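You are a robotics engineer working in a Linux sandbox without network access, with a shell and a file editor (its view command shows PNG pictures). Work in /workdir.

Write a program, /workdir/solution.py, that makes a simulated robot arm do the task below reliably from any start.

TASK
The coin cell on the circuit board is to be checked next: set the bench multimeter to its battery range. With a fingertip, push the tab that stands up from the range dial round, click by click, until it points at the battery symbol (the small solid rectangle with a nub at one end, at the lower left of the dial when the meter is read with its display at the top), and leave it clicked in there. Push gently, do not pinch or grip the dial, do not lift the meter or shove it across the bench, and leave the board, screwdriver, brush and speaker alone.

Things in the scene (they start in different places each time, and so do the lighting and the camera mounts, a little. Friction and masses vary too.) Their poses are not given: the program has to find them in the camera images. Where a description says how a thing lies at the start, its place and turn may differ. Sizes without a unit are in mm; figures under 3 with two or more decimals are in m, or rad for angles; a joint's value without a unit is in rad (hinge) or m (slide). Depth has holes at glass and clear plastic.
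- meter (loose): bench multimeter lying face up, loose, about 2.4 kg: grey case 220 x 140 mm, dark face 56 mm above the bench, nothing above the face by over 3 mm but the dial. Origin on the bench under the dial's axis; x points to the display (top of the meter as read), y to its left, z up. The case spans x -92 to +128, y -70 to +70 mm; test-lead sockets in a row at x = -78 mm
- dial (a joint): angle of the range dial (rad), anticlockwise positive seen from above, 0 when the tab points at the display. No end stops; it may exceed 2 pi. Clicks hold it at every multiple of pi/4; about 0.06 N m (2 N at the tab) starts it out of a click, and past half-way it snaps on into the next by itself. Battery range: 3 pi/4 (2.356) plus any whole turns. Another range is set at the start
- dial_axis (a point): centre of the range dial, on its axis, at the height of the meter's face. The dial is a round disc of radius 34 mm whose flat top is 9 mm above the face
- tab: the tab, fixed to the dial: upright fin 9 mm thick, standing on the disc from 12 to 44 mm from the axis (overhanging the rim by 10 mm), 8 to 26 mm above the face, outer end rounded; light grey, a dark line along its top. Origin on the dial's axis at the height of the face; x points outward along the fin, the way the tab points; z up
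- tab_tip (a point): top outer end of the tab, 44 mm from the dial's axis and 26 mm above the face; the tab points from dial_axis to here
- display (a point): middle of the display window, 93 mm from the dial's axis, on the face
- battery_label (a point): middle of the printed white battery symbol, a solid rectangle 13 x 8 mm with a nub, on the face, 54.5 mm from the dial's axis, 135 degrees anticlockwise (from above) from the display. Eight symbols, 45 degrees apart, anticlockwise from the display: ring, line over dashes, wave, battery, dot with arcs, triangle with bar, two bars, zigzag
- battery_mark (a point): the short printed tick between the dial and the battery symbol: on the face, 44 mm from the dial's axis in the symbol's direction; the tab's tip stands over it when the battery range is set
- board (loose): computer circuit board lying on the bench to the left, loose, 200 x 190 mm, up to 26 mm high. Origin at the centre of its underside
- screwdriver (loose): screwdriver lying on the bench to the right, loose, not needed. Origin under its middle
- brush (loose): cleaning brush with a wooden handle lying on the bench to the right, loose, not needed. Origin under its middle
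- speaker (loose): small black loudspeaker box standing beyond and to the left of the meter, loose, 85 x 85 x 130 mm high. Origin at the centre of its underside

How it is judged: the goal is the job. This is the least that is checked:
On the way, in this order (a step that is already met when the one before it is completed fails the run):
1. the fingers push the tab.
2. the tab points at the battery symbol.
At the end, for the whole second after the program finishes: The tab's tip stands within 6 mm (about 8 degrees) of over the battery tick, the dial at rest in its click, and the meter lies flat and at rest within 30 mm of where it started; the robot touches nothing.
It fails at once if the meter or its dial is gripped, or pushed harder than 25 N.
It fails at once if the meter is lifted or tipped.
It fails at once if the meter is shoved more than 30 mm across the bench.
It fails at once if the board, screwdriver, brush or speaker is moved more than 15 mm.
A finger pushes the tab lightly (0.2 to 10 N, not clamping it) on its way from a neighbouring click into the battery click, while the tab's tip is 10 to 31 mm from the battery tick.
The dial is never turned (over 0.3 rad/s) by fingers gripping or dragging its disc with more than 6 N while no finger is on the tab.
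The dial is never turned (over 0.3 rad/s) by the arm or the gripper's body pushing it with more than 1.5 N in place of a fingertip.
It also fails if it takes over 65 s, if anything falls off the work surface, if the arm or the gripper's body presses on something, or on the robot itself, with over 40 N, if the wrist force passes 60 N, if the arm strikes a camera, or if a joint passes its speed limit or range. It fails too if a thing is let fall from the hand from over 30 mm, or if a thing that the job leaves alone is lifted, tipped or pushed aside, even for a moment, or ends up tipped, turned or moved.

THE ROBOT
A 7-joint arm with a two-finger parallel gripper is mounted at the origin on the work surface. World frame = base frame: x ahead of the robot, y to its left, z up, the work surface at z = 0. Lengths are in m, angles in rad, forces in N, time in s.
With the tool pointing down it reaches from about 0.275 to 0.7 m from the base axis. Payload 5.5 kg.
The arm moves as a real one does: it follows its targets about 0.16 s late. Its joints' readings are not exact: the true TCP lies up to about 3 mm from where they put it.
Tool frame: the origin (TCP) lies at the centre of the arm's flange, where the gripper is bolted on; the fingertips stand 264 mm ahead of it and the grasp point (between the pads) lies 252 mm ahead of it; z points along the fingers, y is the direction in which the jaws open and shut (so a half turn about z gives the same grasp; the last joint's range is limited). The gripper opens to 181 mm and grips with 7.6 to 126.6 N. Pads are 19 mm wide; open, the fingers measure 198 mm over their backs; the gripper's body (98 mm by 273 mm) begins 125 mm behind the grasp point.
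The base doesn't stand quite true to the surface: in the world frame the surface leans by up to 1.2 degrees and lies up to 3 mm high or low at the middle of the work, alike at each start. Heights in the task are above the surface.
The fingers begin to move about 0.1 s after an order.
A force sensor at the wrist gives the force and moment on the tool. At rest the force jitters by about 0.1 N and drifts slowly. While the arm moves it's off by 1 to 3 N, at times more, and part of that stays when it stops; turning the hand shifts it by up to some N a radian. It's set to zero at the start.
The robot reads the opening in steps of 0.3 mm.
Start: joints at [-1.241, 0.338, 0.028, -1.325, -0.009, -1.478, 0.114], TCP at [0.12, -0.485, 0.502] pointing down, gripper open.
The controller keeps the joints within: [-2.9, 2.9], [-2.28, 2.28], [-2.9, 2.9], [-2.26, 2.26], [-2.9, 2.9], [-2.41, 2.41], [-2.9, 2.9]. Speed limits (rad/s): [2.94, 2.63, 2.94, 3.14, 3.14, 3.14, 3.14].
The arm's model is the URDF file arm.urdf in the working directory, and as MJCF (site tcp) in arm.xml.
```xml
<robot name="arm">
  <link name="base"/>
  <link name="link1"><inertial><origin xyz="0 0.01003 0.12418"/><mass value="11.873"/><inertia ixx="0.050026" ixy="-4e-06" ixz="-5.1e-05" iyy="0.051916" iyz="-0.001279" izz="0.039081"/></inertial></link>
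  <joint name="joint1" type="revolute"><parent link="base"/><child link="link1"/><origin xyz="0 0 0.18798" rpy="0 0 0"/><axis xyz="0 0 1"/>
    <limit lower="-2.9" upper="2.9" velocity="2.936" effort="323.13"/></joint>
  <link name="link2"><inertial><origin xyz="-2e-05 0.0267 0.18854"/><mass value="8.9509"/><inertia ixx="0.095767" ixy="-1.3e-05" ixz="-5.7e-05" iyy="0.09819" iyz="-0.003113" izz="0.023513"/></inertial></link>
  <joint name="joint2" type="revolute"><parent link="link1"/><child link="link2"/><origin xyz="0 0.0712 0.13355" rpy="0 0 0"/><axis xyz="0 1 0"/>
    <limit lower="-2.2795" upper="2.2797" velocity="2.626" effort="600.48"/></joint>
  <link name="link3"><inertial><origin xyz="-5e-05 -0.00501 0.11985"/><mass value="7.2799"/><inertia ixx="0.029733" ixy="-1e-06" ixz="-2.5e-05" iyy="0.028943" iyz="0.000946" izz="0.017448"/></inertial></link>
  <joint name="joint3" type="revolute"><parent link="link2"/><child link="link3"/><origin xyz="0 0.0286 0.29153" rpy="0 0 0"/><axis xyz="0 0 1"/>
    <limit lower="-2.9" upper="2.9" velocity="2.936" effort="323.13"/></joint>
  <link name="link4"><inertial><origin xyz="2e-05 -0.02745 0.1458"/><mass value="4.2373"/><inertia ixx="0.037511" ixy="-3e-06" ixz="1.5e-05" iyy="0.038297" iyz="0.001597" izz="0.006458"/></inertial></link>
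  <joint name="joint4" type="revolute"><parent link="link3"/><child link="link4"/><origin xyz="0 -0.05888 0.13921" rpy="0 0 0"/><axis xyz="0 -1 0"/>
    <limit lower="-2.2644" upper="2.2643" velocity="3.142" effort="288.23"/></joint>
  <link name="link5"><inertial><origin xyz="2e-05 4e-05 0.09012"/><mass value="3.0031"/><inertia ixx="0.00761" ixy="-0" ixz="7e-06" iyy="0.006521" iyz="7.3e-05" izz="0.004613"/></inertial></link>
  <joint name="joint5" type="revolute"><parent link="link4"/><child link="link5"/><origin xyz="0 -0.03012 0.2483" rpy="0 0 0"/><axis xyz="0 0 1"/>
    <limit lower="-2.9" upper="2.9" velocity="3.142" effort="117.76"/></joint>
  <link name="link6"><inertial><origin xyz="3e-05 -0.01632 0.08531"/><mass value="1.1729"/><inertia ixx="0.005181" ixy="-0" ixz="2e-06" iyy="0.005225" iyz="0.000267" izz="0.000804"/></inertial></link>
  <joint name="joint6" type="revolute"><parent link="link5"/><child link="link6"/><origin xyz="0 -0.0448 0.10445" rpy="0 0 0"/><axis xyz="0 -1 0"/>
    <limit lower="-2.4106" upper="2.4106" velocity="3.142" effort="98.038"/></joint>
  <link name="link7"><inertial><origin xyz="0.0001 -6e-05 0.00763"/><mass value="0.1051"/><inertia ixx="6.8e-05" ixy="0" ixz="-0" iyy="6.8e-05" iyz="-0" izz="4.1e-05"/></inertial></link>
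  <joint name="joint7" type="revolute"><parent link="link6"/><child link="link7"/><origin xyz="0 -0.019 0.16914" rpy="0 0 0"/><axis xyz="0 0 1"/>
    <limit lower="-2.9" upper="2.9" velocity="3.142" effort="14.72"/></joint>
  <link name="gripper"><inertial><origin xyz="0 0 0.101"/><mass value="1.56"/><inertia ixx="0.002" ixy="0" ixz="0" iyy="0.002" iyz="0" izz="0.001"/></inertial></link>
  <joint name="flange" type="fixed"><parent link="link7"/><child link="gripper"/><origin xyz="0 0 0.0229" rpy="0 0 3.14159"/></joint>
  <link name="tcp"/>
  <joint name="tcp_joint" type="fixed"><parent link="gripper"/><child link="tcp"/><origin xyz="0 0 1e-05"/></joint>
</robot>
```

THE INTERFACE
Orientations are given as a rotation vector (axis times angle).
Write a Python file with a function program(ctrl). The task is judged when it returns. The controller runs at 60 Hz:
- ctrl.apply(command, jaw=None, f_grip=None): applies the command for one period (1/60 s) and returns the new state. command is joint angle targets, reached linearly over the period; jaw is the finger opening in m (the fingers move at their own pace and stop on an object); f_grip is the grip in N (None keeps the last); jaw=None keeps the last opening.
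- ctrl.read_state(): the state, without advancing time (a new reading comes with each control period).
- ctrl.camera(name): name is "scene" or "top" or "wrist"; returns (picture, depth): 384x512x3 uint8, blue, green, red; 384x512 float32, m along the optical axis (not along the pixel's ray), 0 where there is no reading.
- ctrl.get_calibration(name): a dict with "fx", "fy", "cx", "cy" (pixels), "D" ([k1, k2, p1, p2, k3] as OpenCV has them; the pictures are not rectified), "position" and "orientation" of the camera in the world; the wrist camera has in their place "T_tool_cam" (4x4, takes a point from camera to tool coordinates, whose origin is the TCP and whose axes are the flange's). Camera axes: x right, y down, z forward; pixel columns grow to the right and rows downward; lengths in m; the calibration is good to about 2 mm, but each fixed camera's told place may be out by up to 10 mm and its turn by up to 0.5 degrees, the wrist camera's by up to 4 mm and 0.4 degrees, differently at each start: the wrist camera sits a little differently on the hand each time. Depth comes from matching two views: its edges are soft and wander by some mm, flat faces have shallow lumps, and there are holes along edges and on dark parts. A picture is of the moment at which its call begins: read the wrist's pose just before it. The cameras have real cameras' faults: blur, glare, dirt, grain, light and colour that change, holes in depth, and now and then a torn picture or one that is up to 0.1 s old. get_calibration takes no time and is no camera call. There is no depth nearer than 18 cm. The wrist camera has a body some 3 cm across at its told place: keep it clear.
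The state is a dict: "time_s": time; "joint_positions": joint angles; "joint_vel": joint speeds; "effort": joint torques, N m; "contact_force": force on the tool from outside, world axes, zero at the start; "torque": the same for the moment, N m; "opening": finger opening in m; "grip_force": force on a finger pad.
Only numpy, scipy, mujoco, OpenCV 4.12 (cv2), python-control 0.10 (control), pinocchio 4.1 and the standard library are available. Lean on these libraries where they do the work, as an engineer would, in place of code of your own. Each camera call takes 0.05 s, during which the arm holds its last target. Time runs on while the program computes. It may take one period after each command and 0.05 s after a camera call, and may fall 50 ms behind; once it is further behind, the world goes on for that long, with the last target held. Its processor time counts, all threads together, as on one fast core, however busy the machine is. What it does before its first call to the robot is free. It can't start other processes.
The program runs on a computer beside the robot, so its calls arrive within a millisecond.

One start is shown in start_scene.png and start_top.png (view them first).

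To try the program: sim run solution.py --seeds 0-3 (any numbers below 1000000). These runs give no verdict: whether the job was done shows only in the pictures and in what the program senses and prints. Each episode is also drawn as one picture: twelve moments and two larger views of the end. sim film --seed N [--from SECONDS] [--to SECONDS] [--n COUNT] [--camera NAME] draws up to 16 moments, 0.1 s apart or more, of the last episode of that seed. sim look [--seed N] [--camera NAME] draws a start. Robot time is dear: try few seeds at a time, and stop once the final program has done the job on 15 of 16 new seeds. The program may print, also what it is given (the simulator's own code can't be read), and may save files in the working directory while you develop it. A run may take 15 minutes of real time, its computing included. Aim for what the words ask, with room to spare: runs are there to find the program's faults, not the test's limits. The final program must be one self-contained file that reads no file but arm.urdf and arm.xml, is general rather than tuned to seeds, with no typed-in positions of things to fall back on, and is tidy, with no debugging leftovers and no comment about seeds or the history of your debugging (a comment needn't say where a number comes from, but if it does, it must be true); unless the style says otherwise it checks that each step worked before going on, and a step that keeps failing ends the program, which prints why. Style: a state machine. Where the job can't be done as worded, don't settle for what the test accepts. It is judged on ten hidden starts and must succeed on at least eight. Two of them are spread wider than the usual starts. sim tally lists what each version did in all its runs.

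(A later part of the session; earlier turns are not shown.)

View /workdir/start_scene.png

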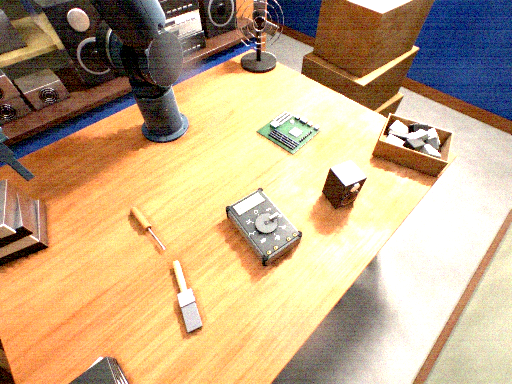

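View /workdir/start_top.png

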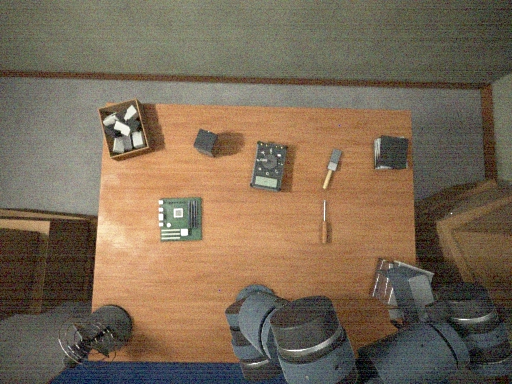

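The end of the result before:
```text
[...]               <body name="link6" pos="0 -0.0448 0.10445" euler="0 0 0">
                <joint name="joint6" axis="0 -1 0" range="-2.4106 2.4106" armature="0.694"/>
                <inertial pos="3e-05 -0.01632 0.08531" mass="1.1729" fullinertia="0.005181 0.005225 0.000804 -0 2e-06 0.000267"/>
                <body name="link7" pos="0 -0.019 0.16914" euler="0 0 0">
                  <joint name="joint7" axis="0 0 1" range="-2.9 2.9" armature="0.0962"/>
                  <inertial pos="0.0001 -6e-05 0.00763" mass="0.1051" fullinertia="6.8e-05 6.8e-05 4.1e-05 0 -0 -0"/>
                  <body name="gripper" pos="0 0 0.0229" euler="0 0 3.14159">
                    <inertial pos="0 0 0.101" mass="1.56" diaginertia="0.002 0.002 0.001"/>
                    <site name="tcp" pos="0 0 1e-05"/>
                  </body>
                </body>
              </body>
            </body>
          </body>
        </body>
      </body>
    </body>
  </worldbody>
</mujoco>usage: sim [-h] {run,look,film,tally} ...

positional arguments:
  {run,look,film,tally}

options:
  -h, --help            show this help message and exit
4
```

```bash
cd /workdir; sim run -h; sim look -h; sim film -h; ls pics
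cat > /tmp/k.py <<E
import mujoco,numpy as np
m=mujoco.MjModel.from_xml_path('arm.xml');d=mujoco.MjData(m)
d.qpos[:]=[-1.241, 0.338, 0.028, -1.325, -0.009, -1.478, 0.114];mujoco.mj_kinematics(m,d)
print(d.site_xpos,d.site_xmat.reshape(3,3))
E
python /tmp/k.py
```

```text
usage: sim run [-h] [--seeds SEEDS] [--film] program

positional arguments:
  program

options:
  -h, --help     show this help message and exit
  --seeds SEEDS
  --film
usage: sim look [-h] [--seed SEED] [--camera CAMERA]

options:
  -h, --help       show this help message and exit
  --seed SEED
  --camera CAMERA
usage: sim film [-h] [--seed SEED] [--from START] [--to STOP] [--n N]
                [--camera CAMERA]

options:
  -h, --help       show this help message and exit
  --seed SEED
  --from START
  --to STOP
  --n N
  --camera CAMERA
[[ 0.12037338 -0.48535769  0.5025676 ]] [[ 2.40657042e-01 -9.70610057e-01  5.52955820e-04]
 [-9.70609978e-01 -2.40657342e-01 -5.61403324e-04]
 [ 6.77976590e-04 -4.01598773e-04 -9.99999690e-01]]
```

```bash
cd /workdir; mkdir -p dev; cat > dev/probe.py <<'E'
import numpy as np, pickle, mujoco, time
from scipy.spatial.transform import Rotation as Rot
m=mujoco.MjModel.from_xml_path('arm.xml');d=mujoco.MjData(m)
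def fk(q):
    d.qpos[:]=q;mujoco.mj_kinematics(m,d);mujoco.mj_comPos(m,d)
    return d.site_xpos[0].copy(),d.site_xmat[0].reshape(3,3).copy()
def ik(p,R,q):
    q=q.copy()
    for i in range(200):
        pp,RR=fk(q);e=np.r_[p-pp,Rot.from_matrix(R@RR.T).as_rotvec()]
        if np.linalg.norm(e)<1e-6:break
        J=np.zeros((6,7));mujoco.mj_jacSite(m,d,J[:3],J[3:],0);J[:,2]=0
        dq=J.T@np.linalg.solve(J@J.T+1e-4*np.eye(6),e);q+=dq*min(1,.2/abs(dq).max())
    return q
def program(ctrl):
    out={'cal':{n:ctrl.get_calibration(n) for n in('scene','top','wrist')}}
    print(out['cal'])
    for n in('scene','top','wrist'): out[n]=[ctrl.camera(n) for i in range(2)]
    q=np.array(ctrl.read_state()['joint_positions'])
    def go(p,T,jaw=None):
        nonlocal q
        q1=ik(np.array(p),np.diag([1.,-1,-1]),q);print(q1)
        for s in np.linspace(0,1,int(T*60)): ctrl.apply(q+(q1-q)*(3*s*s-2*s**3),jaw=jaw)
        q=q1
        for i in range(30):st=ctrl.apply(q)
        print(st)
        return (fk(st['joint_positions']),ctrl.camera('wrist'))
    out['a']=go([.5,-.05,.6],3)
    out['b']=go([.5,-.05,.45],1.5,0.)
    out['scene2']=ctrl.camera('scene')
    pickle.dump(out,open('dev/p_%d.pkl'%(time.time()*1000%1e9),'wb'))
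E
sim run dev/probe.py --seeds 0; ls dev pics
```

```text
seed 0: ran (7.25 s)
  peaks (forces smoothed over 0.04 s; joint_speed as a share of its limit): {'wrist_N': 1.21, 'joint_speed': 0.21}
  printed:
    {'scene': {'fx': 263.6088888888889, 'fy': 263.6088888888889, 'cx': 255.5, 'cy': 191.5, 'D': array([-0.0091,  0.0116,  0.    ,  0.    ,  0.    ]), 'position': array([ 0.9194825 , -0.3480814 ,  0.78678038]), 'orientation': array([-2.31748003, -1.00711133,  0.31776748])}, 'top': {'fx': 277.584, 'fy': 277.584, 'cx': 257.54266666666666, 'cy': 188.236, 'D': array([0., 0., 0., 0., 0.]), 'position': array([ 0.42763273, -0.00584965,  1.29460409]), 'orientation': array([-2.14956707,  2.17323354, -0.09686901])}, 'wrist': {'fx': 309.88000000000005, 'fy': 309.456, 'cx': 263.3, 'cy': 194.42000000000002, 'D': array([-0.05678,  0.06827, -0.00022,  0.00083, -0.02181]), 'T_tool_cam': array([[-1.19566414e-03, -9.81941406e-01, -1.89181517e-01,
             6.86723498e-02],
           [ 9.99999282e-01, -1.18877545e-03, -1.49884857e-04,
            -1.47403149e-02],
           [-7.77161974e-05, -1.89181561e-01,  9.81942122e-01,
             1.79763330e-02],
           [ 0.00000000e+00,  0.00000000e+00,  0.00000000e+00,
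             1.00000000e+00]])}}
    [-0.010985    0.35706864  0.02808066 -1.02037602 -0.01000047 -1.76426763
      0.01340516]
    {'time_s': 3.8, 'joint_positions': array([-0.01211499,  0.3569684 ,  0.02809623, -1.02045426, -0.00920021,
           -1.7642477 ,  0.01343344]), 'joint_vel': array([ 0.00111842,  0.00043709,  0.00103922,  0.00181927,  0.00187438,
           -0.0014334 ,  0.00253884]), 'effort': array([ 15.93502046, -24.61994565,  -3.7933455 ,  46.08384885,
            -8.06649278,  -4.45900749,  -0.89294061]), 'contact_force': array([-1.17148719, -0.20727533, -0.11887021]), 'torque': array([0.00121645, 0.03930702, 0.01995191]), 'grip_force': 0.0, 'opening': 0.18084}
    [-0.01374996  0.36393668  0.02808066 -1.43903877 -0.01026956 -1.33876015
      0.01485668]
    {'time_s': 5.85, 'joint_positions': array([-0.01337328,  0.36401478,  0.02809696, -1.43868786, -0.01015897,
           -1.33884791,  0.01421029]), 'joint_vel': array([-0.00266648,  0.00047342,  0.0003438 , -0.00206064, -0.00020851,
           -0.00010408,  0.00066224]), 'effort': array([-14.49248118, -27.62041092,  -4.24396321,   4.59707916,
            -8.40374441,   4.46135422,   0.87276901]), 'contact_force': array([-0.84473475, -0.25855433, -0.15683469]), 'torque': array([-0.01704508,  0.02421161,  0.00317784]), 'grip_force': 0.0, 'opening': 0.000548}
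seed 0 drawn, picture: /workdir/pics/film_1_0.png
1 run
dev:
p_214971879.pkl
probe.py

pics:
film_1_0.png
```

```bash
cd /workdir; cat > dev/v.py <<'E'
import pickle,glob,cv2,numpy as np
o=pickle.load(open(glob.glob('dev/p_*.pkl')[0],'rb'))
def dv(D,a,b):
    im=cv2.applyColorMap(np.clip((D-a)/(b-a)*255,0,255).astype('u1'),cv2.COLORMAP_TURBO);im[D==0]=0;return im
rows=[np.hstack([o['top'][0][0],dv(o['top'][0][1],1.15,1.35)]),np.hstack([o['a'][1][0],dv(o['a'][1][1],.47,.63)]),np.hstack([o['b'][1][0],dv(o['b'][1][1],.32,.48)])]
cv2.imwrite('dev/v.png',np.vstack(rows))
cv2.imwrite('dev/v2.png',cv2.resize(o['b'][1][0],None,fx=2.5,fy=2.5,interpolation=cv2.INTER_CUBIC))
E
python dev/v.py
```

View /workdir/dev/v.png

View /workdir/dev/v2.png

View /workdir/pics/film_1_0.png

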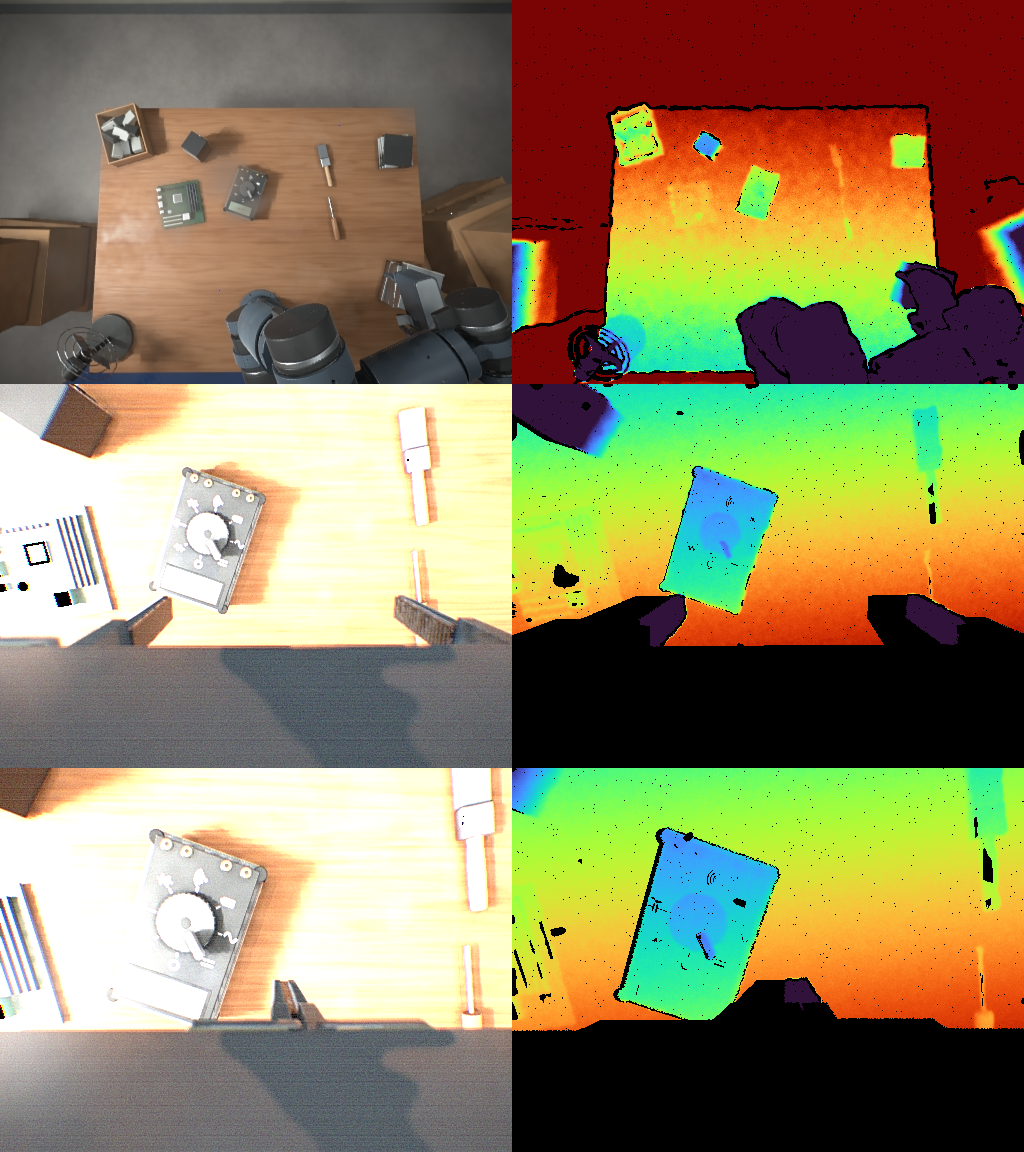

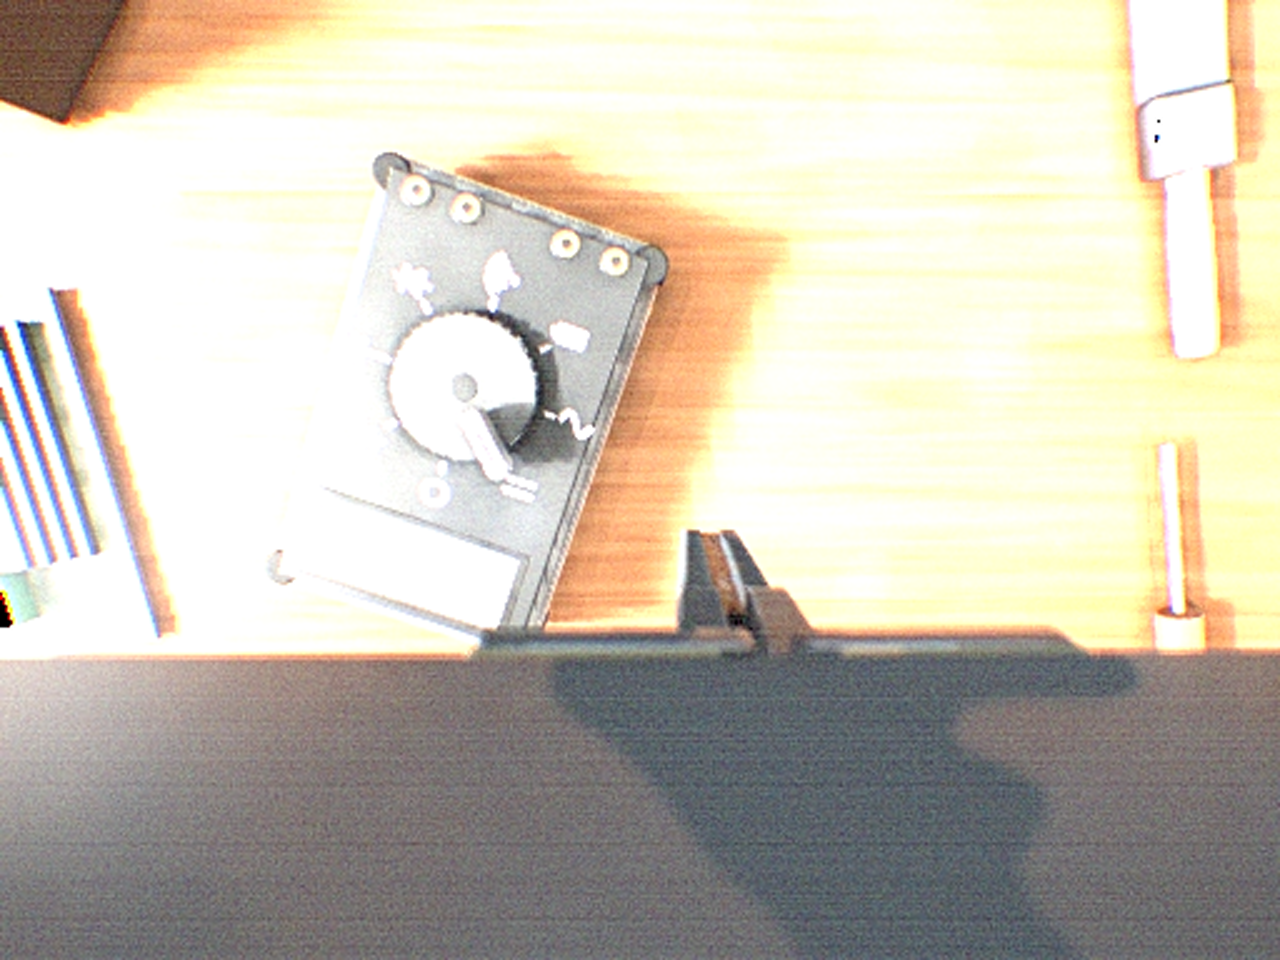

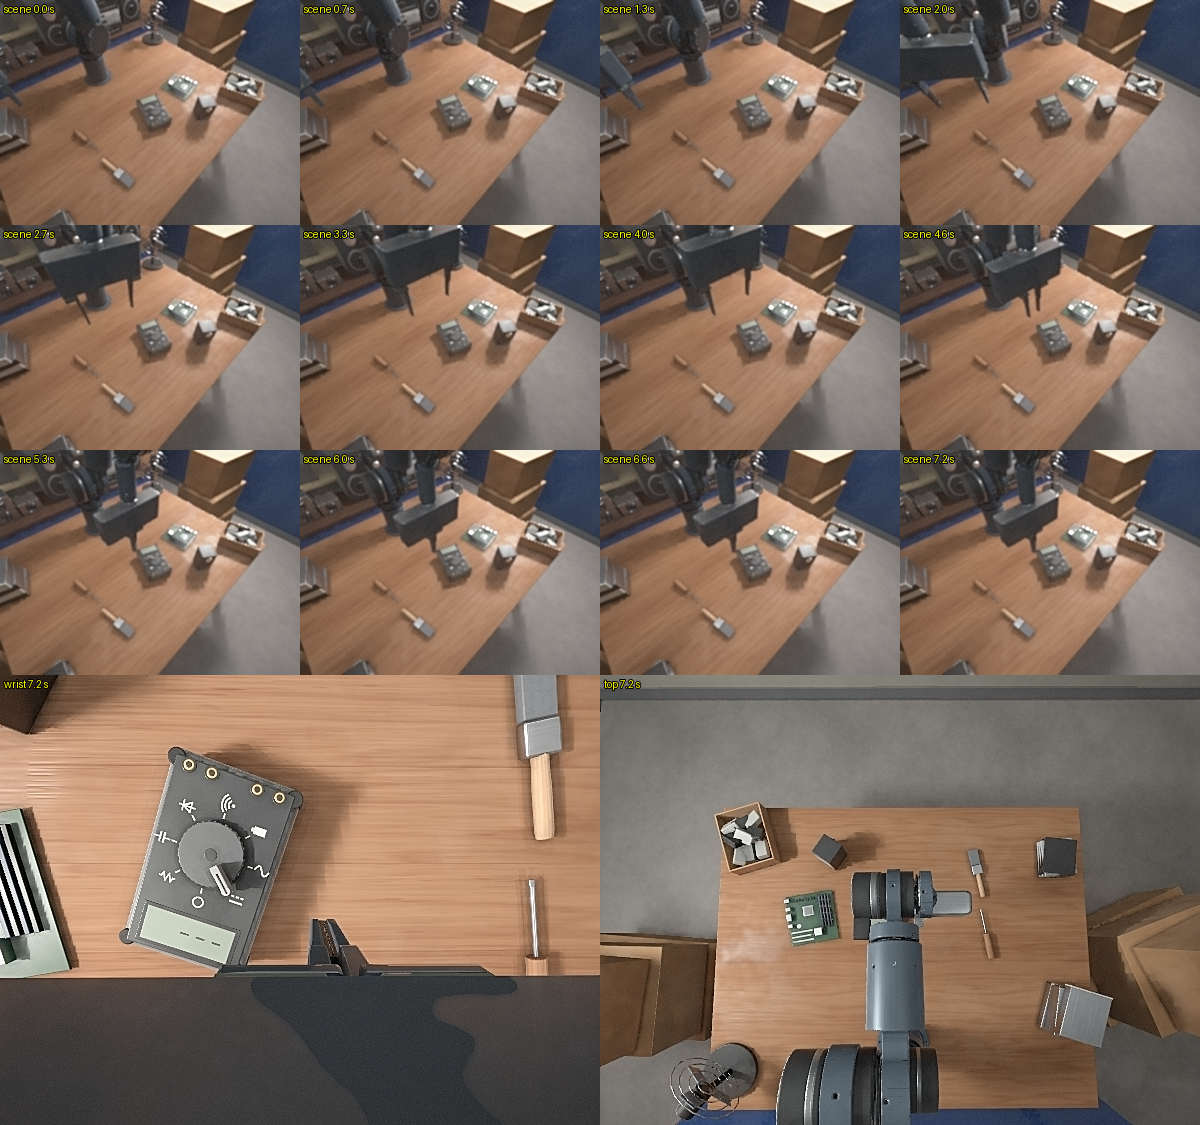

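```bash
cd /workdir; cat > dev/v.py <<'E'
import pickle,glob,cv2,numpy as np
from scipy.spatial.transform import Rotation as Rot
o=pickle.load(open(glob.glob('dev/p_*.pkl')[0],'rb'))
c=o['cal']['wrist'];T=c['T_tool_cam']
K=np.array([[c['fx'],0,c['cx']],[0,c['fy'],c['cy']],[0,0,1]])
uv=np.mgrid[:384,:512][::-1].reshape(2,-1).T.astype('f4')
r=np.c_[cv2.undistortPoints(uv[:,None],K,c['D'])[:,0],np.ones(len(uv))]
def dv(D,a,b):
    im=cv2.applyColorMap(np.clip((D-a)/(b-a)*255,0,255).astype('u1'),cv2.COLORMAP_TURBO);im[D==0]=0;return im
ims=[]
for k in 'ab':
    (p,R),(im,D)=o[k]
    Pt=(r*D.reshape(-1,1))@T[:3,:3].T+T[:3,3]
    P=Pt@R.T+p
    Z=P[:,2].reshape(384,512)*(D>0)
    if k=='b':
        ims.append(cv2.resize(dv(Z,.045,.09)[50:260,90:290],None,fx=4,fy=4,interpolation=0))
        ims.append(cv2.resize(np.vstack([dv(Pt[:,2].reshape(384,512)*(D>0),.19,.28)[200:270,260:340],im[200:270,260:340]]),None,fx=6,fy=6,interpolation=0))
    f=(D.ravel()>0)&(Pt[:,2]<.28)
    for z in np.arange(.19,.275,.005):
      for side in ((-1,1) if k=='a' else (0,)):
        s=f&(abs(Pt[:,2]-z)<.0025)&(Pt[:,1]*side>=0)
        if s.sum()>3:print(k,round(z,3),s.sum(),np.percentile(Pt[s,0],[0,50,100]).round(4),np.percentile(Pt[s,1],[0,50,100]).round(4))
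cv2.imwrite('dev/v.png',np.hstack(ims))
E
python dev/v.py
```

View /workdir/dev/v.png

```text
a 0.19 87 [-0.0057  0.0017  0.0083] [-0.095  -0.0887 -0.0878]
a 0.19 89 [-0.0055  0.0014  0.0085] [0.0908 0.0922 0.0978]
a 0.195 122 [-0.0075  0.0045  0.0085] [-0.0967 -0.0886 -0.0875]
a 0.195 167 [-0.0071  0.0033  0.0089] [0.0902 0.092  0.0986]
a 0.2 134 [-0.0097  0.0047  0.0087] [-0.0998 -0.0887 -0.0877]
a 0.2 142 [-0.0089  0.0026  0.0089] [0.0902 0.0919 0.1005]
a 0.205 113 [-0.0116  0.0046  0.0092] [-0.0994 -0.0888 -0.0877]
a 0.205 144 [-0.0097  0.0012  0.0088] [0.0903 0.0918 0.1026]
a 0.21 99 [-0.0084  0.0047  0.0089] [-0.0973 -0.0888 -0.0871]
a 0.21 143 [-0.0096  0.0022  0.008 ] [0.0904 0.0917 0.106 ]
a 0.215 85 [-0.014   0.0029  0.0088] [-0.0981 -0.0889 -0.0879]
a 0.215 140 [-0.0098  0.0014  0.0084] [0.0903 0.0914 0.1079]
a 0.22 85 [-0.013   0.0047  0.0084] [-0.0986 -0.0892 -0.0881]
a 0.22 122 [-0.0091  0.0027  0.0089] [0.09   0.0913 0.1032]
a 0.225 94 [-0.0137  0.0044  0.0081] [-0.0992 -0.0892 -0.0881]
a 0.225 115 [-0.0097  0.0027  0.0093] [0.09   0.0913 0.1053]
a 0.23 88 [-0.0105  0.0054  0.0091] [-0.0984 -0.0891 -0.0884]
a 0.23 107 [-0.0098 -0.0007  0.0088] [0.0901 0.0911 0.1183]
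a 0.235 85 [-0.0193  0.0055  0.0095] [-0.0983 -0.0893 -0.0883]
a 0.235 101 [-0.0095  0.0007  0.0086] [0.089  0.091  0.1121]
a 0.24 70 [-0.0147  0.0026  0.0097] [-0.0957 -0.089  -0.0881]
a 0.24 82 [-0.0087  0.0022  0.0085] [0.0897 0.0915 0.1107]
a 0.245 66 [-0.0165  0.0012  0.0095] [-0.0958 -0.089  -0.0878]
a 0.245 87 [-0.0091  0.0032  0.0086] [0.09   0.0915 0.1193]
a 0.25 51 [-0.0243  0.0011  0.009 ] [-0.1028 -0.089  -0.0879]
a 0.25 76 [-0.0092  0.001   0.0088] [0.0904 0.0914 0.1226]
a 0.255 28 [-0.0221  0.0005  0.0085] [-0.1003 -0.0897 -0.0883]
a 0.255 79 [-0.0092  0.0004  0.0084] [0.09   0.0912 0.1086]
a 0.26 6 [-0.0136 -0.0054  0.0066] [-0.0933 -0.0902 -0.0895]
a 0.26 10 [-0.008   0.005   0.0075] [0.0906 0.0964 0.1117]
a 0.265 7 [-0.0204 -0.0003  0.0067] [-0.0991 -0.0928 -0.0917]
a 0.265 5 [-0.0037  0.0057  0.0065] [0.0958 0.1032 0.1241]
a 0.27 9 [-0.0107  0.0014  0.0057] [-0.0991 -0.0935 -0.0922]
a 0.275 6 [-0.0266 -0.0209  0.0021] [-0.1045 -0.0995 -0.095 ]
b 0.195 6 [0.0075 0.0078 0.0081] [0.0001 0.0007 0.0012]
b 0.2 10 [0.0069 0.008  0.0086] [-0.0038  0.0004  0.0105]
b 0.205 100 [0.0073 0.0081 0.0093] [-0.0093  0.0014  0.0115]
b 0.21 73 [0.006  0.0083 0.0093] [-0.0092  0.0017  0.0129]
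b 0.215 69 [0.0071 0.0083 0.0093] [-0.0091  0.0003  0.0112]
b 0.22 65 [0.0049 0.008  0.0096] [-0.0083  0.0011  0.0136]
b 0.225 56 [0.0057 0.008  0.0093] [-0.0087  0.0019  0.0124]
b 0.23 52 [0.0061 0.0081 0.0092] [-0.0079  0.0019  0.0118]
b 0.235 46 [0.0059 0.0084 0.0089] [-0.0078  0.0017  0.0113]
b 0.24 45 [-0.0004  0.0084  0.009 ] [-0.0084  0.002   0.0159]
b 0.245 40 [0.0068 0.0085 0.0093] [-0.0068  0.0016  0.0099]
b 0.25 40 [0.0049 0.0084 0.0091] [-0.0073  0.0009  0.0111]
b 0.255 11 [0.0073 0.0082 0.0087] [-0.0064  0.0015  0.0092]
b 0.26 7 [0.0049 0.0072 0.0082] [-0.0054  0.0044  0.0113]
```

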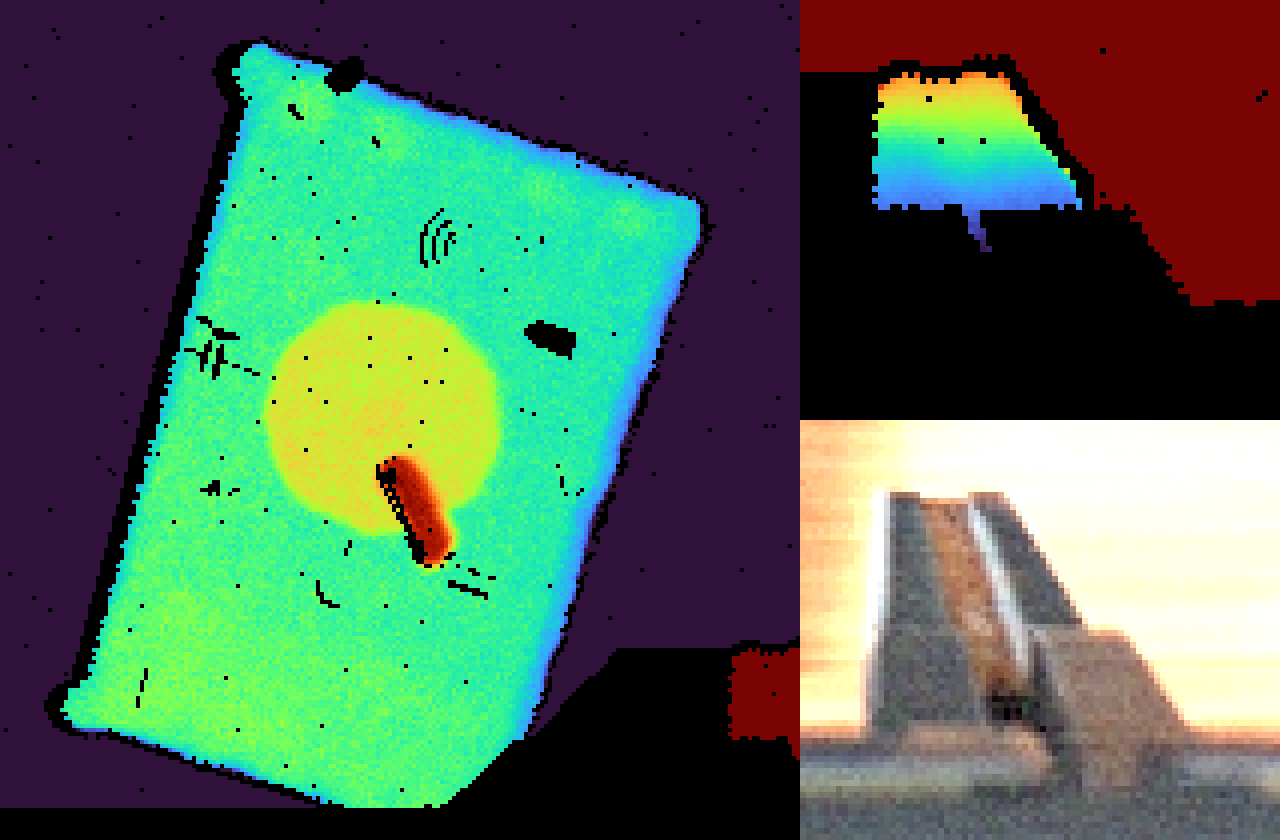

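```bash
cd /workdir; cat > solution.py <<'E'
"""Set the bench multimeter to its battery range by pushing the dial's tab with a fingertip.

    LOCATE -> INSPECT -> APPROACH -> PUSH -> WITHDRAW -> INSPECT -> ... -> DONE

A fixed camera finds the meter's case; the wrist camera measures the dial and the tab. The hand is
shut and turns with the dial, so that the back of one fingertip lies flat against the tab's side.
All perception is by depth. Lengths are in m, angles in rad, forces in N.
"""
from dataclasses import dataclass
from enum import Enum, auto

import cv2
import mujoco
import numpy as np
from scipy.spatial.transform import Rotation

# The meter. Heights of the disc and the tab are above the face.
CASE_SIZE = np.array([0.220, 0.140])
CASE_CENTRE_X = 0.018           # from the dial's axis towards the display
FACE_HEIGHT = 0.056
DISC_RADIUS, DISC_TOP = 0.034, 0.009
TAB_INNER, TAB_OUTER, TAB_TOP, TAB_THICKNESS = 0.012, 0.044, 0.026, 0.009
CLICK = np.pi / 4
BATTERY_CLICK = 3

# The robot.
RATE = 60
REACH = (0.275, 0.70)
FINGER_LENGTH = 0.264
FINGER_WIDTH = 0.019
FINGER_THICKNESS = 0.0085
GRIP_FORCE = 20.0
MAX_JOINT_SPEED = 1.8
JOINT_MARGIN = 0.05
MAX_WRIST_TURN = 2.7

# The motion. Heights are those of the fingertips above the meter's face.
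VIEW_HEIGHT = 0.100
HOVER_HEIGHT = 0.040
PUSH_HEIGHT = 0.016
VIEW_AHEAD = 0.090              # the middle of the wrist camera's clear view, along the tool's x
PUSH_RADIUS = 0.032
ENTRY_GAP = 0.009               # between finger and tab on the way down
EXIT_GAP = 0.004                # and on the way up
STOP_SHORT = np.radians(5)      # the click itself pulls the tab the rest of the way
CLICK_TIME = 2.4
FREE_SPEED, NEAR_SPEED, CONTACT_SPEED = 0.25, 0.06, 0.012
TURN_SPEED = 1.0
DESCENT_FORCE_LIMIT, PUSH_FORCE_LIMIT = 4.0, 8.0

# The checks.
CLICK_TOLERANCE = np.radians(8)
MAX_METER_SHIFT = 0.015
MAX_FAILURES = 3                # of any one step
LATEST_STROKE_START = 44.0      # s
CELL = 0.001                    # of the map on which the disc is found


class StepFailed(Exception):
    """A step did not have the effect it should have."""


def wrap(angle):
    return (angle + np.pi) % (2 * np.pi) - np.pi


def direction(angle):
    return np.array([np.cos(angle), np.sin(angle)])


def transform(points, rotation, translation):
    return points @ rotation.T + translation


# ------------------------------------------------------------------------------------------ motion

class Arm:
    """Moves the downward-pointing hand. A pose is (x, y, z, yaw) of the fingertips; yaw is not wrapped."""

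    FREE_JOINTS = [0, 1, 3, 4, 5, 6]    # the third joint is held, which keeps the elbow up

    def __init__(self, ctrl):
        self.ctrl = ctrl
        self.model = mujoco.MjModel.from_xml_path("arm.xml")
        self.data = mujoco.MjData(self.model)
        self.state = ctrl.read_state()
        self.target = np.array(self.state["joint_positions"])
        rotation, position = self.forward(self.target)
        self.pose = np.r_[position + FINGER_LENGTH * rotation[:, 2], np.arctan2(rotation[1, 0], rotation[0, 0])]

    def forward(self, joints):
        self.data.qpos[:] = joints
        mujoco.mj_kinematics(self.model, self.data)
        site = self.data.site("tcp")
        return site.xmat.reshape(3, 3).copy(), site.xpos.copy()

    def inverse(self, pose, guess):
        c, s = direction(pose[3])
        goal_rotation = np.array([[c, s, 0], [s, -c, 0], [0, 0, -1]])
        goal_position = pose[:3] + [0, 0, FINGER_LENGTH]
        joints, jacobian = guess.copy(), np.zeros((6, 7))
        low, high = self.model.jnt_range.T
        for _ in range(20):
            rotation, position = self.forward(joints)
            error = np.r_[goal_position - position, Rotation.from_matrix(goal_rotation @ rotation.T).as_rotvec()]
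            if np.linalg.norm(error) < 1e-5:
                if np.all((joints > low + JOINT_MARGIN) & (joints < high - JOINT_MARGIN)):
                    return joints
                break
            mujoco.mj_comPos(self.model, self.data)
            mujoco.mj_jacSite(self.model, self.data, jacobian[:3], jacobian[3:], self.model.site("tcp").id)
            joints[self.FREE_JOINTS] += np.linalg.lstsq(jacobian[:, self.FREE_JOINTS], error, rcond=1e-3)[0]
        raise StepFailed(f"the pose {np.round(pose, 3)} is out of reach")

    @staticmethod
    def wrist_turn(pose):
        """Roughly the last joint's angle at this pose."""
        return np.arctan2(pose[1], pose[0]) - pose[3]

    def command(self, joints):
        self.target = joints
        self.state = self.ctrl.apply(joints, jaw=0.0, f_grip=GRIP_FORCE)

    def hold(self, seconds, key="contact_force"):
        """Stand still; return the mean of one reading over the last tenth of a second."""
        readings = []
        for _ in range(round(seconds * RATE)):
            self.command(self.target)
            readings.append(self.state[key])
        return np.mean(readings[-RATE // 10:], axis=0)

    def follow(self, path, seconds, force_limit=None):
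        """Go along path(0..1) from rest to rest; stop and fail if the force changes by over force_limit."""
        tare = self.hold(0.25) if force_limit else None
        recent = []
        for t in np.linspace(0, 1, round(seconds * RATE) + 1)[1:]:
            pose = path((1 - np.cos(np.pi * t)) / 2)
            joints = self.inverse(pose, self.target)
            start, periods = self.target, int(np.abs(joints - self.target).max() * RATE / MAX_JOINT_SPEED) + 1
            for step in np.linspace(start, joints, periods + 1)[1:]:
                self.command(step)
            self.pose = pose
            if force_limit:
                recent = recent[-2:] + [self.state["contact_force"] - tare]
                force = np.linalg.norm(np.mean(recent, axis=0))
                if force > force_limit:
                    raise StepFailed(f"the fingers met a force of {force:.1f} N")

    def move(self, goal, speed, force_limit=None):
        """Go in a straight line at the given mean speed."""
        start, change = self.pose, goal - self.pose
        seconds = max(0.4, np.linalg.norm(change[:3]) / speed, abs(change[3]) / TURN_SPEED)
        self.follow(lambda s: start + s * change, seconds, force_limit)

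    def move_to_height(self, z, speed, force_limit=None):
        self.move(np.r_[self.pose[:2], z, self.pose[3]], speed, force_limit)


# -------------------------------------------------------------------------------------- perception

@dataclass
class Case:
    centre: np.ndarray          # x, y
    long_axis: float            # known only up to a half turn
    face_z: float
    misfit: float


@dataclass
class Meter:
    axis: np.ndarray            # x, y of the dial's axis
    face_z: float
    heading: float              # from the dial to the display
    dial: float                 # from the heading to the tab

    @property
    def click(self):
        return round(self.dial / CLICK) % 8


def camera_points(ctrl, name, frames=5):
    """Points in the camera's frame, from the median of several depth pictures of a still scene."""
    depths = np.sort([ctrl.camera(name)[1] for _ in range(frames)], axis=0)
    valid = (depths > 0).sum(axis=0)
    rows, cols = np.nonzero(valid >= 2)
    depth = depths[frames - 1 - valid[rows, cols] // 2, rows, cols]
    if len(depth) == 0:
        raise StepFailed(f"the {name} camera gives no depth")
    cal = ctrl.get_calibration(name)
    matrix = np.array([[cal["fx"], 0, cal["cx"]], [0, cal["fy"], cal["cy"]], [0, 0, 1]])
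    rays = cv2.undistortPoints(np.c_[cols, rows].astype(float)[:, None], matrix, np.asarray(cal["D"]))[:, 0]
    return np.c_[rays, np.ones(len(rays))] * depth[:, None]


def fixed_camera_points(ctrl, name):
    cal = ctrl.get_calibration(name)
    return transform(camera_points(ctrl, name), Rotation.from_rotvec(cal["orientation"]).as_matrix(), cal["position"])


def mount_error(points):
    """How far across the tool the shut fingers appear from where they are, given points in the tool's frame."""
    x, y, z = points.T
    near = (np.abs(x) < 0.02) & (np.abs(y) < 0.025) & (z > FINGER_LENGTH - 0.055) & (z < FINGER_LENGTH - 0.015)
    if near.sum() < 100:
        return np.zeros(3)
    return np.array([np.median(x[near]) - FINGER_WIDTH / 2, np.percentile(y[near], [5, 95]).mean(), 0.0])


def wrist_camera_points(ctrl, arm):
    rotation, position = arm.forward(arm.hold(0.6, "joint_positions"))
    mount = np.asarray(ctrl.get_calibration("wrist")["T_tool_cam"])
    points = transform(camera_points(ctrl, "wrist"), mount[:3, :3], mount[:3, 3])
    points = points[points[:, 2] > FINGER_LENGTH + 0.02] - mount_error(points)
    return transform(points, rotation, position)


def fit_plane(points, level, bands):
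    """The plane z(x, y) through most of the points near a level, fitted within ever narrower bands."""
    sample = points[::1 + len(points) // 10000]
    design = np.c_[sample[:, :2], np.ones(len(sample))]
    plane = np.array([0.0, 0.0, level])
    for band in bands:
        near = np.abs(sample[:, 2] - design @ plane) < band
        if near.sum() < 100:
            raise StepFailed("no flat surface is seen where one should be")
        plane = np.linalg.lstsq(design[near], sample[near, 2], rcond=None)[0]
    return lambda xy: xy @ plane[:2] + plane[2]


def find_cases(points, cell):
    """Things on the bench that have the size and height of the meter's case, the best fit first."""
    points = points[(np.linalg.norm(points[:, :2], axis=1) < REACH[1] + CASE_SIZE[0]) & (np.abs(points[:, 2]) < 0.15)]
    bench = fit_plane(points, 0.0, (0.035, 0.02, 0.01, 0.006))
    height = points[:, 2] - bench(points[:, :2])
    raised = (height > FACE_HEIGHT - 0.016) & (height < FACE_HEIGHT + TAB_TOP + 0.01)
    points, height = points[raised], height[raised]
    if len(points) == 0:
        return []
    index = ((points[:, :2] - points[:, :2].min(axis=0)) / cell).astype(int)
    grid = np.zeros(index.max(axis=0) + 1, np.uint8)
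    grid[tuple(index.T)] = 1
    count, labels = cv2.connectedComponents(cv2.dilate(grid, np.ones((3, 3), np.uint8)))
    labels = labels[tuple(index.T)]
    cases = []
    for label in range(1, count):
        member = labels == label
        if member.sum() < 200:
            continue
        centre, size, degrees = cv2.minAreaRect(points[member, :2].astype(np.float32))
        long_axis = np.radians(degrees) + (np.pi / 2 if size[1] > size[0] else 0.0)
        misfit = (np.abs(sorted(size, reverse=True) - CASE_SIZE).sum()
                  + 2 * np.median(np.abs(height[member] - FACE_HEIGHT)))
        if misfit < 0.08 and REACH[0] - 0.05 < np.linalg.norm(centre) < REACH[1] + 0.05:
            cases.append(Case(np.array(centre), long_axis, np.median(points[member, 2]), misfit))
    return sorted(cases, key=lambda case: case.misfit)


def find_disc(xy, height):
    """The centre of the disc, given points about the case's centre and their heights above the face."""
    half = round(0.07 / CELL)
    index = np.round(xy / CELL).astype(int) + half
    keep = np.all((index >= 0) & (index <= 2 * half), axis=1) & (height < 1.5 * DISC_TOP)
    evidence = np.zeros((2 * half + 1,) * 2, np.float32)
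    evidence[tuple(index[keep].T)] = np.where(height[keep] > DISC_TOP / 2, 1, -1)
    reach = round((DISC_RADIUS + 0.008) / CELL)
    radius = np.hypot(*np.mgrid[-reach:reach + 1, -reach:reach + 1]) * CELL
    template = np.where(radius < DISC_RADIUS, 1, -1.0 * (radius < reach * CELL)).astype(np.float32)
    score = cv2.matchTemplate(evidence, template, cv2.TM_CCORR_NORMED)
    if score.max() < 0.35:
        raise StepFailed("the dial's disc is not seen")
    return (np.array(np.unravel_index(score.argmax(), score.shape)) + reach - half) * CELL


def find_tab(xy, height):
    """The way the tab points, given points about the dial's axis and their heights above the face."""
    radius = np.linalg.norm(xy, axis=1)
    top = xy[(np.abs(height - TAB_TOP) < 0.007) & (radius > TAB_INNER + 0.006) & (radius < TAB_OUTER + 0.003)]
    if len(top) < 25:
        raise StepFailed("the tab is not seen")
    x, y = np.median(top, axis=0)
    return np.arctan2(y, x)


def measure_meter(points, case):
    xy = points[:, :2] - case.centre
    along, across = direction(case.long_axis), direction(case.long_axis + np.pi / 2)
    inside = np.all(np.abs(xy @ np.c_[along, across]) < CASE_SIZE / 2 - 0.008, axis=1)
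    points, xy = points[inside], xy[inside]
    face = fit_plane(points, case.face_z, (0.006, 0.004, 0.003))
    height = points[:, 2] - face(points[:, :2])
    disc = find_disc(xy, height)
    # The dial sits off the case's centre, away from the display.
    heading = case.long_axis + (np.pi if disc @ along > 0 else 0.0)
    if np.linalg.norm(disc + CASE_CENTRE_X * direction(heading)) > 0.010:
        raise StepFailed("the dial is not where it belongs on the case")
    axis = case.centre + disc
    return Meter(axis, face(axis), wrap(heading), wrap(find_tab(xy - disc, height) - heading))


# ---------------------------------------------------------------------------------------- planning

def view_pose(case):
    """A pose from which the case lies across the wrist camera's picture, clear of the hand."""
    bearing = np.arctan2(case.centre[1], case.centre[0])
    yaws = [bearing + wrap(case.long_axis + side - bearing) for side in (np.pi / 2, -np.pi / 2)]
    poses = [np.r_[case.centre - VIEW_AHEAD * direction(yaw), case.face_z + VIEW_HEIGHT, yaw] for yaw in yaws]
    poses = [pose for pose in poses if abs(Arm.wrist_turn(pose)) < MAX_WRIST_TURN]
    return min(poses, key=lambda pose: abs(np.linalg.norm(pose[:2]) - np.mean(REACH)))


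@dataclass
class Stroke:
    """One push of the tab through one or more clicks."""
    meter: Meter
    sense: int                  # +1 anticlockwise, -1 clockwise
    clicks: int
    half_turns: int             # of the hand against the tab's direction

    def pose(self, turned, gap=0.0, height=PUSH_HEIGHT):
        """The hand's pose, a gap behind the tab, when the tab has been turned this far."""
        angle = self.meter.heading + self.meter.click * CLICK + self.sense * turned
        behind = TAB_THICKNESS / 2 + FINGER_THICKNESS + gap
        xy = self.meter.axis + PUSH_RADIUS * direction(angle) - self.sense * behind * direction(angle + np.pi / 2)
        return np.r_[xy, self.meter.face_z + height, angle + self.half_turns * np.pi]

    def feasible(self):
        return all(abs(Arm.wrist_turn(self.pose(turned))) < MAX_WRIST_TURN for turned in (0, self.clicks * CLICK))


def plan_stroke(meter, yaw):
    """The stroke the short way round that gets nearest the battery click within the wrist's range."""
    steps = (BATTERY_CLICK - meter.click) % 8
    senses = [sense for sense in (1, -1) if sense * steps % 8 <= 4]
    for clicks in range(min(steps, 8 - steps), 0, -1):
        strokes = [Stroke(meter, sense, clicks, half_turns) for sense in senses for half_turns in range(-4, 3)]
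        strokes = [stroke for stroke in strokes if stroke.feasible()]
        if strokes:
            return min(strokes, key=lambda stroke: abs(stroke.pose(0)[3] - yaw))
    raise StepFailed("no push lies within the wrist's range")


# ----------------------------------------------------------------------------------- state machine

class State(Enum):
    LOCATE = auto()
    INSPECT = auto()
    DECIDE = auto()
    APPROACH = auto()
    PUSH = auto()
    WITHDRAW = auto()
    DONE = auto()
    FAILED = auto()


class Job:
    """Each state's method returns the next state, or raises StepFailed to go to the state's fallback."""

    def __init__(self, ctrl):
        self.ctrl = ctrl
        self.arm = Arm(ctrl)
        self.steps = {
            State.LOCATE: (self.locate, State.LOCATE),
            State.INSPECT: (self.inspect, State.INSPECT),
            State.DECIDE: (self.decide, State.INSPECT),
            State.APPROACH: (self.approach, State.WITHDRAW),
            State.PUSH: (self.push, State.WITHDRAW),
            State.WITHDRAW: (self.withdraw, State.WITHDRAW),
        }
        self.failures = dict.fromkeys(self.steps, 0)
        self.case = self.meter = self.first_axis = self.stroke = self.expected_click = None

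    def run(self):
        state = State.LOCATE
        while state in self.steps:
            step, fallback = self.steps[state]
            try:
                state = step()
            except StepFailed as failure:
                self.failures[state] += 1
                self.report(f"{state.name} failed: {failure}")
                state = fallback if self.failures[state] < MAX_FAILURES else self.give_up(f"{state.name} keeps failing")

    def report(self, text):
        print(f"{self.arm.state['time_s']:5.1f} s  {text}")

    def give_up(self, reason):
        self.report(f"giving up: {reason}")
        if self.meter and self.arm.pose[2] < self.meter.face_z + HOVER_HEIGHT:
            self.arm.move_to_height(self.meter.face_z + HOVER_HEIGHT, NEAR_SPEED)
        return State.FAILED

    def locate(self):
        """Find the case with a fixed camera and travel towards it, keeping high over the bench."""
        camera = ("top", "scene")[self.failures[State.LOCATE] % 2]
        cases = find_cases(fixed_camera_points(self.ctrl, camera), cell=0.004)
        if not cases:
            raise StepFailed(f"the {camera} camera does not see the meter")
        self.case = cases[0]
        waypoint = (self.arm.pose + view_pose(self.case)) / 2
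        waypoint[2] = self.arm.pose[2]
        self.arm.move(waypoint, FREE_SPEED)
        return State.INSPECT

    def inspect(self):
        """Measure the meter and its dial with the wrist camera; after a failure, from another place."""
        retries = self.failures[State.INSPECT]
        self.arm.move(view_pose(self.case) + retries * np.array([0, 0, 0.025, 0.0]), FREE_SPEED)
        points = wrist_camera_points(self.ctrl, self.arm)
        cases = find_cases(points, cell=0.002)
        if not cases:
            raise StepFailed("the wrist camera does not see the meter")
        self.case = cases[0]
        self.meter = measure_meter(points, self.case)
        if self.first_axis is None:
            self.first_axis = self.meter.axis
        return State.DECIDE

    def decide(self):
        """Check what the last stroke did, then finish or plan the next one."""
        meter = self.meter
        shift = np.linalg.norm(meter.axis - self.first_axis)
        self.report(f"dial at {np.degrees(meter.dial) % 360:.1f} degrees, meter moved {1000 * shift:.1f} mm")
        expected, self.expected_click = self.expected_click, None
        if shift > MAX_METER_SHIFT:
            return self.give_up("the meter is sliding on the bench")
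        if meter.click == BATTERY_CLICK and abs(wrap(meter.dial - BATTERY_CLICK * CLICK)) < CLICK_TOLERANCE:
            self.report("the battery range is set")
            return State.DONE
        if meter.click == BATTERY_CLICK:
            raise StepFailed("the tab is not seated in the battery click")
        if expected not in (None, meter.click):
            raise StepFailed(f"the push left the dial in click {meter.click}, not {expected}")
        if self.arm.state["time_s"] > LATEST_STROKE_START:
            return self.give_up("no time is left for another push")
        self.stroke = plan_stroke(meter, self.arm.pose[3])
        return State.APPROACH

    def approach(self):
        """Lower the shut fingers behind the tab without touching anything."""
        if self.arm.state["opening"] > 0.003:
            raise StepFailed("the fingers are not shut")
        self.arm.move(self.stroke.pose(0, ENTRY_GAP, HOVER_HEIGHT), FREE_SPEED / 2)
        self.arm.hold(0.2)
        self.arm.move(self.stroke.pose(0, ENTRY_GAP), CONTACT_SPEED, DESCENT_FORCE_LIMIT)
        return State.PUSH

    def push(self):
        """Close the gap, push the tab round one click at a time, and ease off it."""
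        stroke = self.stroke
        self.arm.move(stroke.pose(0), CONTACT_SPEED, PUSH_FORCE_LIMIT)
        start = 0.0
        for click in range(1, stroke.clicks + 1):
            end = click * CLICK - STOP_SHORT
            self.arm.follow(lambda s: stroke.pose(start + s * (end - start)), CLICK_TIME, PUSH_FORCE_LIMIT)
            start = end
        self.arm.move(stroke.pose(start, EXIT_GAP), CONTACT_SPEED, PUSH_FORCE_LIMIT)
        self.expected_click = (stroke.meter.click + stroke.sense * stroke.clicks) % 8
        return State.WITHDRAW

    def withdraw(self):
        """Lift the fingers straight up, clear of the tab."""
        self.arm.move_to_height(self.meter.face_z + HOVER_HEIGHT, NEAR_SPEED)
        return State.INSPECT


def program(ctrl):
    Job(ctrl).run()
E
cat > dev/mk.sh <<'E'
#!/bin/bash
# dev copy of the solution that logs everything; $1=1 adds a slow touch on the face to measure height error
cd /workdir
{ cat solution.py; echo "TOUCH=${1:-0}"; cat dev/tail.py; } > dev/logged.py
E
cat > dev/tail.py <<'E'
import pickle,time
class Rec:
    def __init__(s,c): s.c=c;s.log=[];s.cams=[]
    def apply(s,q,**k):
        st=s.c.apply(q,**k);s.log.append((np.array(q),st));return st
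    def read_state(s):return s.c.read_state()
    def get_calibration(s,n):return s.c.get_calibration(n)
    def camera(s,n):
        st=s.c.read_state();r=s.c.camera(n);s.cams.append((n,st,r));return r
_me=mount_error
def mount_error(p):
    e=_me(p);print('   mount',(e*1000).round(1));return e
_mm=measure_meter
def measure_meter(p,c):
    m=_mm(p,c);print('   ',m.axis.round(4),'z %.4f head %.1f misfit %.3f'%(m.face_z,np.degrees(m.heading),c.misfit));return m
def program(ctrl):
    r=Rec(ctrl);job=Job(r)
    try:
        job.run()
        n=len(r.log)
        if TOUCH:
            a,m=job.arm,job.meter
            xy=m.axis-0.018*direction(m.heading+m.dial)
            a.move(np.r_[xy,m.face_z+.04,a.pose[3]],.1);a.move_to_height(m.face_z+.017,.04)
            t=a.hold(.6);p=a.pose.copy()
            for i in range(400):
                p[2]-=.003/60;a.command(a.inverse(p,a.target));a.pose=p.copy()
                if a.state['contact_force'][2]-t[2]>1.5:break
            R,P=a.forward(a.state['joint_positions'])
            f=a.hold(.4)-t;R,P2=a.forward(a.hold(.2,'joint_positions'))
            print('   touch: cmd %.1f read %.1f settled %.1f (9 expected)'%((p[2]-m.face_z)*1e3,(P[2]-.264-m.face_z)*1e3,(P2[2]-.264-m.face_z)*1e3),f.round(1))
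            a.move_to_height(m.face_z+.05,.05)
    finally:
        name='dev/r_%d.pkl'%(time.time()*1000%1e9);print(name)
        pickle.dump(dict(log=r.log,cams=r.cams,cal={n:ctrl.get_calibration(n) for n in('top','scene','wrist')}),open(name,'wb'))
E
chmod +x dev/mk.sh
cat > /tmp/t.py <<'E'
import sys;sys.path.insert(0,'.')
from solution import *
import pickle,glob,time
o=pickle.load(open(glob.glob('dev/p_*.pkl')[0],'rb'))
class C:
    def camera(s,n): return o[n][0] if n!='wrist' else o[s.k][1]
    def get_calibration(s,n):return o['cal'][n]
c=C()
for n in('top','scene'):
    t=time.time();print(find_cases(fixed_camera_points(c,n),.004),time.time()-t)
for k in 'ab':
    c.k=k;T=o['cal']['wrist']['T_tool_cam'];P=transform(camera_points(c,'wrist'),T[:3,:3],T[:3,3]);print(mount_error(P))
    P=transform(P[P[:,2]>.29],o[k][0][1],o[k][0][0]);cs=find_cases(P,.002);print(cs);m=measure_meter(P,cs[0]);print(m,np.degrees(m.dial),plan_stroke(m,0),view_pose(cs[0]))
E
python /tmp/t.py
```

```text
[Case(centre=array([0.53891581, 0.0655901 ]), long_axis=np.float64(2.7832864331566793), face_z=np.float64(0.057727513702648725), misfit=np.float64(0.007495754394032397))] 0.17660164833068848
[Case(centre=array([0.5277952 , 0.06397244]), long_axis=np.float64(2.8032220581286857), face_z=np.float64(0.0709724972396556), misfit=np.float64(0.01251244825036861)), Case(centre=array([ 0.13220997, -0.56628901]), long_axis=np.float64(2.539775238879213), face_z=np.float64(0.0648828826571557), misfit=np.float64(0.07518841155904982))] 0.14499592781066895
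[0. 0. 0.]
[Case(centre=array([0.52886075, 0.0642717 ]), long_axis=np.float64(2.8015340134717386), face_z=np.float64(0.06272704893621273), misfit=np.float64(0.00838671765001632))]
Meter(axis=array([0.54586075, 0.0562717 ]), face_z=np.float64(0.06239818874764434), heading=np.float64(2.8015340134717386), dial=np.float64(0.7993212707570958)) 45.797735289415336 Stroke(meter=Meter(axis=array([0.54586075, 0.0562717 ]), face_z=np.float64(0.06239818874764434), heading=np.float64(2.8015340134717386), dial=np.float64(0.7993212707570958)), sense=1, clicks=2, half_turns=-1) [ 0.49884193 -0.02057446  0.16272705  1.23073769]
[-0.00120691  0.00120147  0.        ]
[Case(centre=array([0.5282135 , 0.06405824]), long_axis=np.float64(2.8017019257784685), face_z=np.float64(0.06249882955152802), misfit=np.float64(0.006684300755118805))]
Meter(axis=array([0.5472135 , 0.05705824]), face_z=np.float64(0.0622064889886564), heading=np.float64(2.8017019257784685), dial=np.float64(0.8624249221665625)) 49.41330818704255 Stroke(meter=Meter(axis=array([0.5472135 , 0.05705824]), face_z=np.float64(0.0622064889886564), heading=np.float64(2.8017019257784685), dial=np.float64(0.8624249221665625)), sense=1, clicks=2, half_turns=-1) [ 0.49820893 -0.02079295  0.16249883  1.2309056 ]
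```

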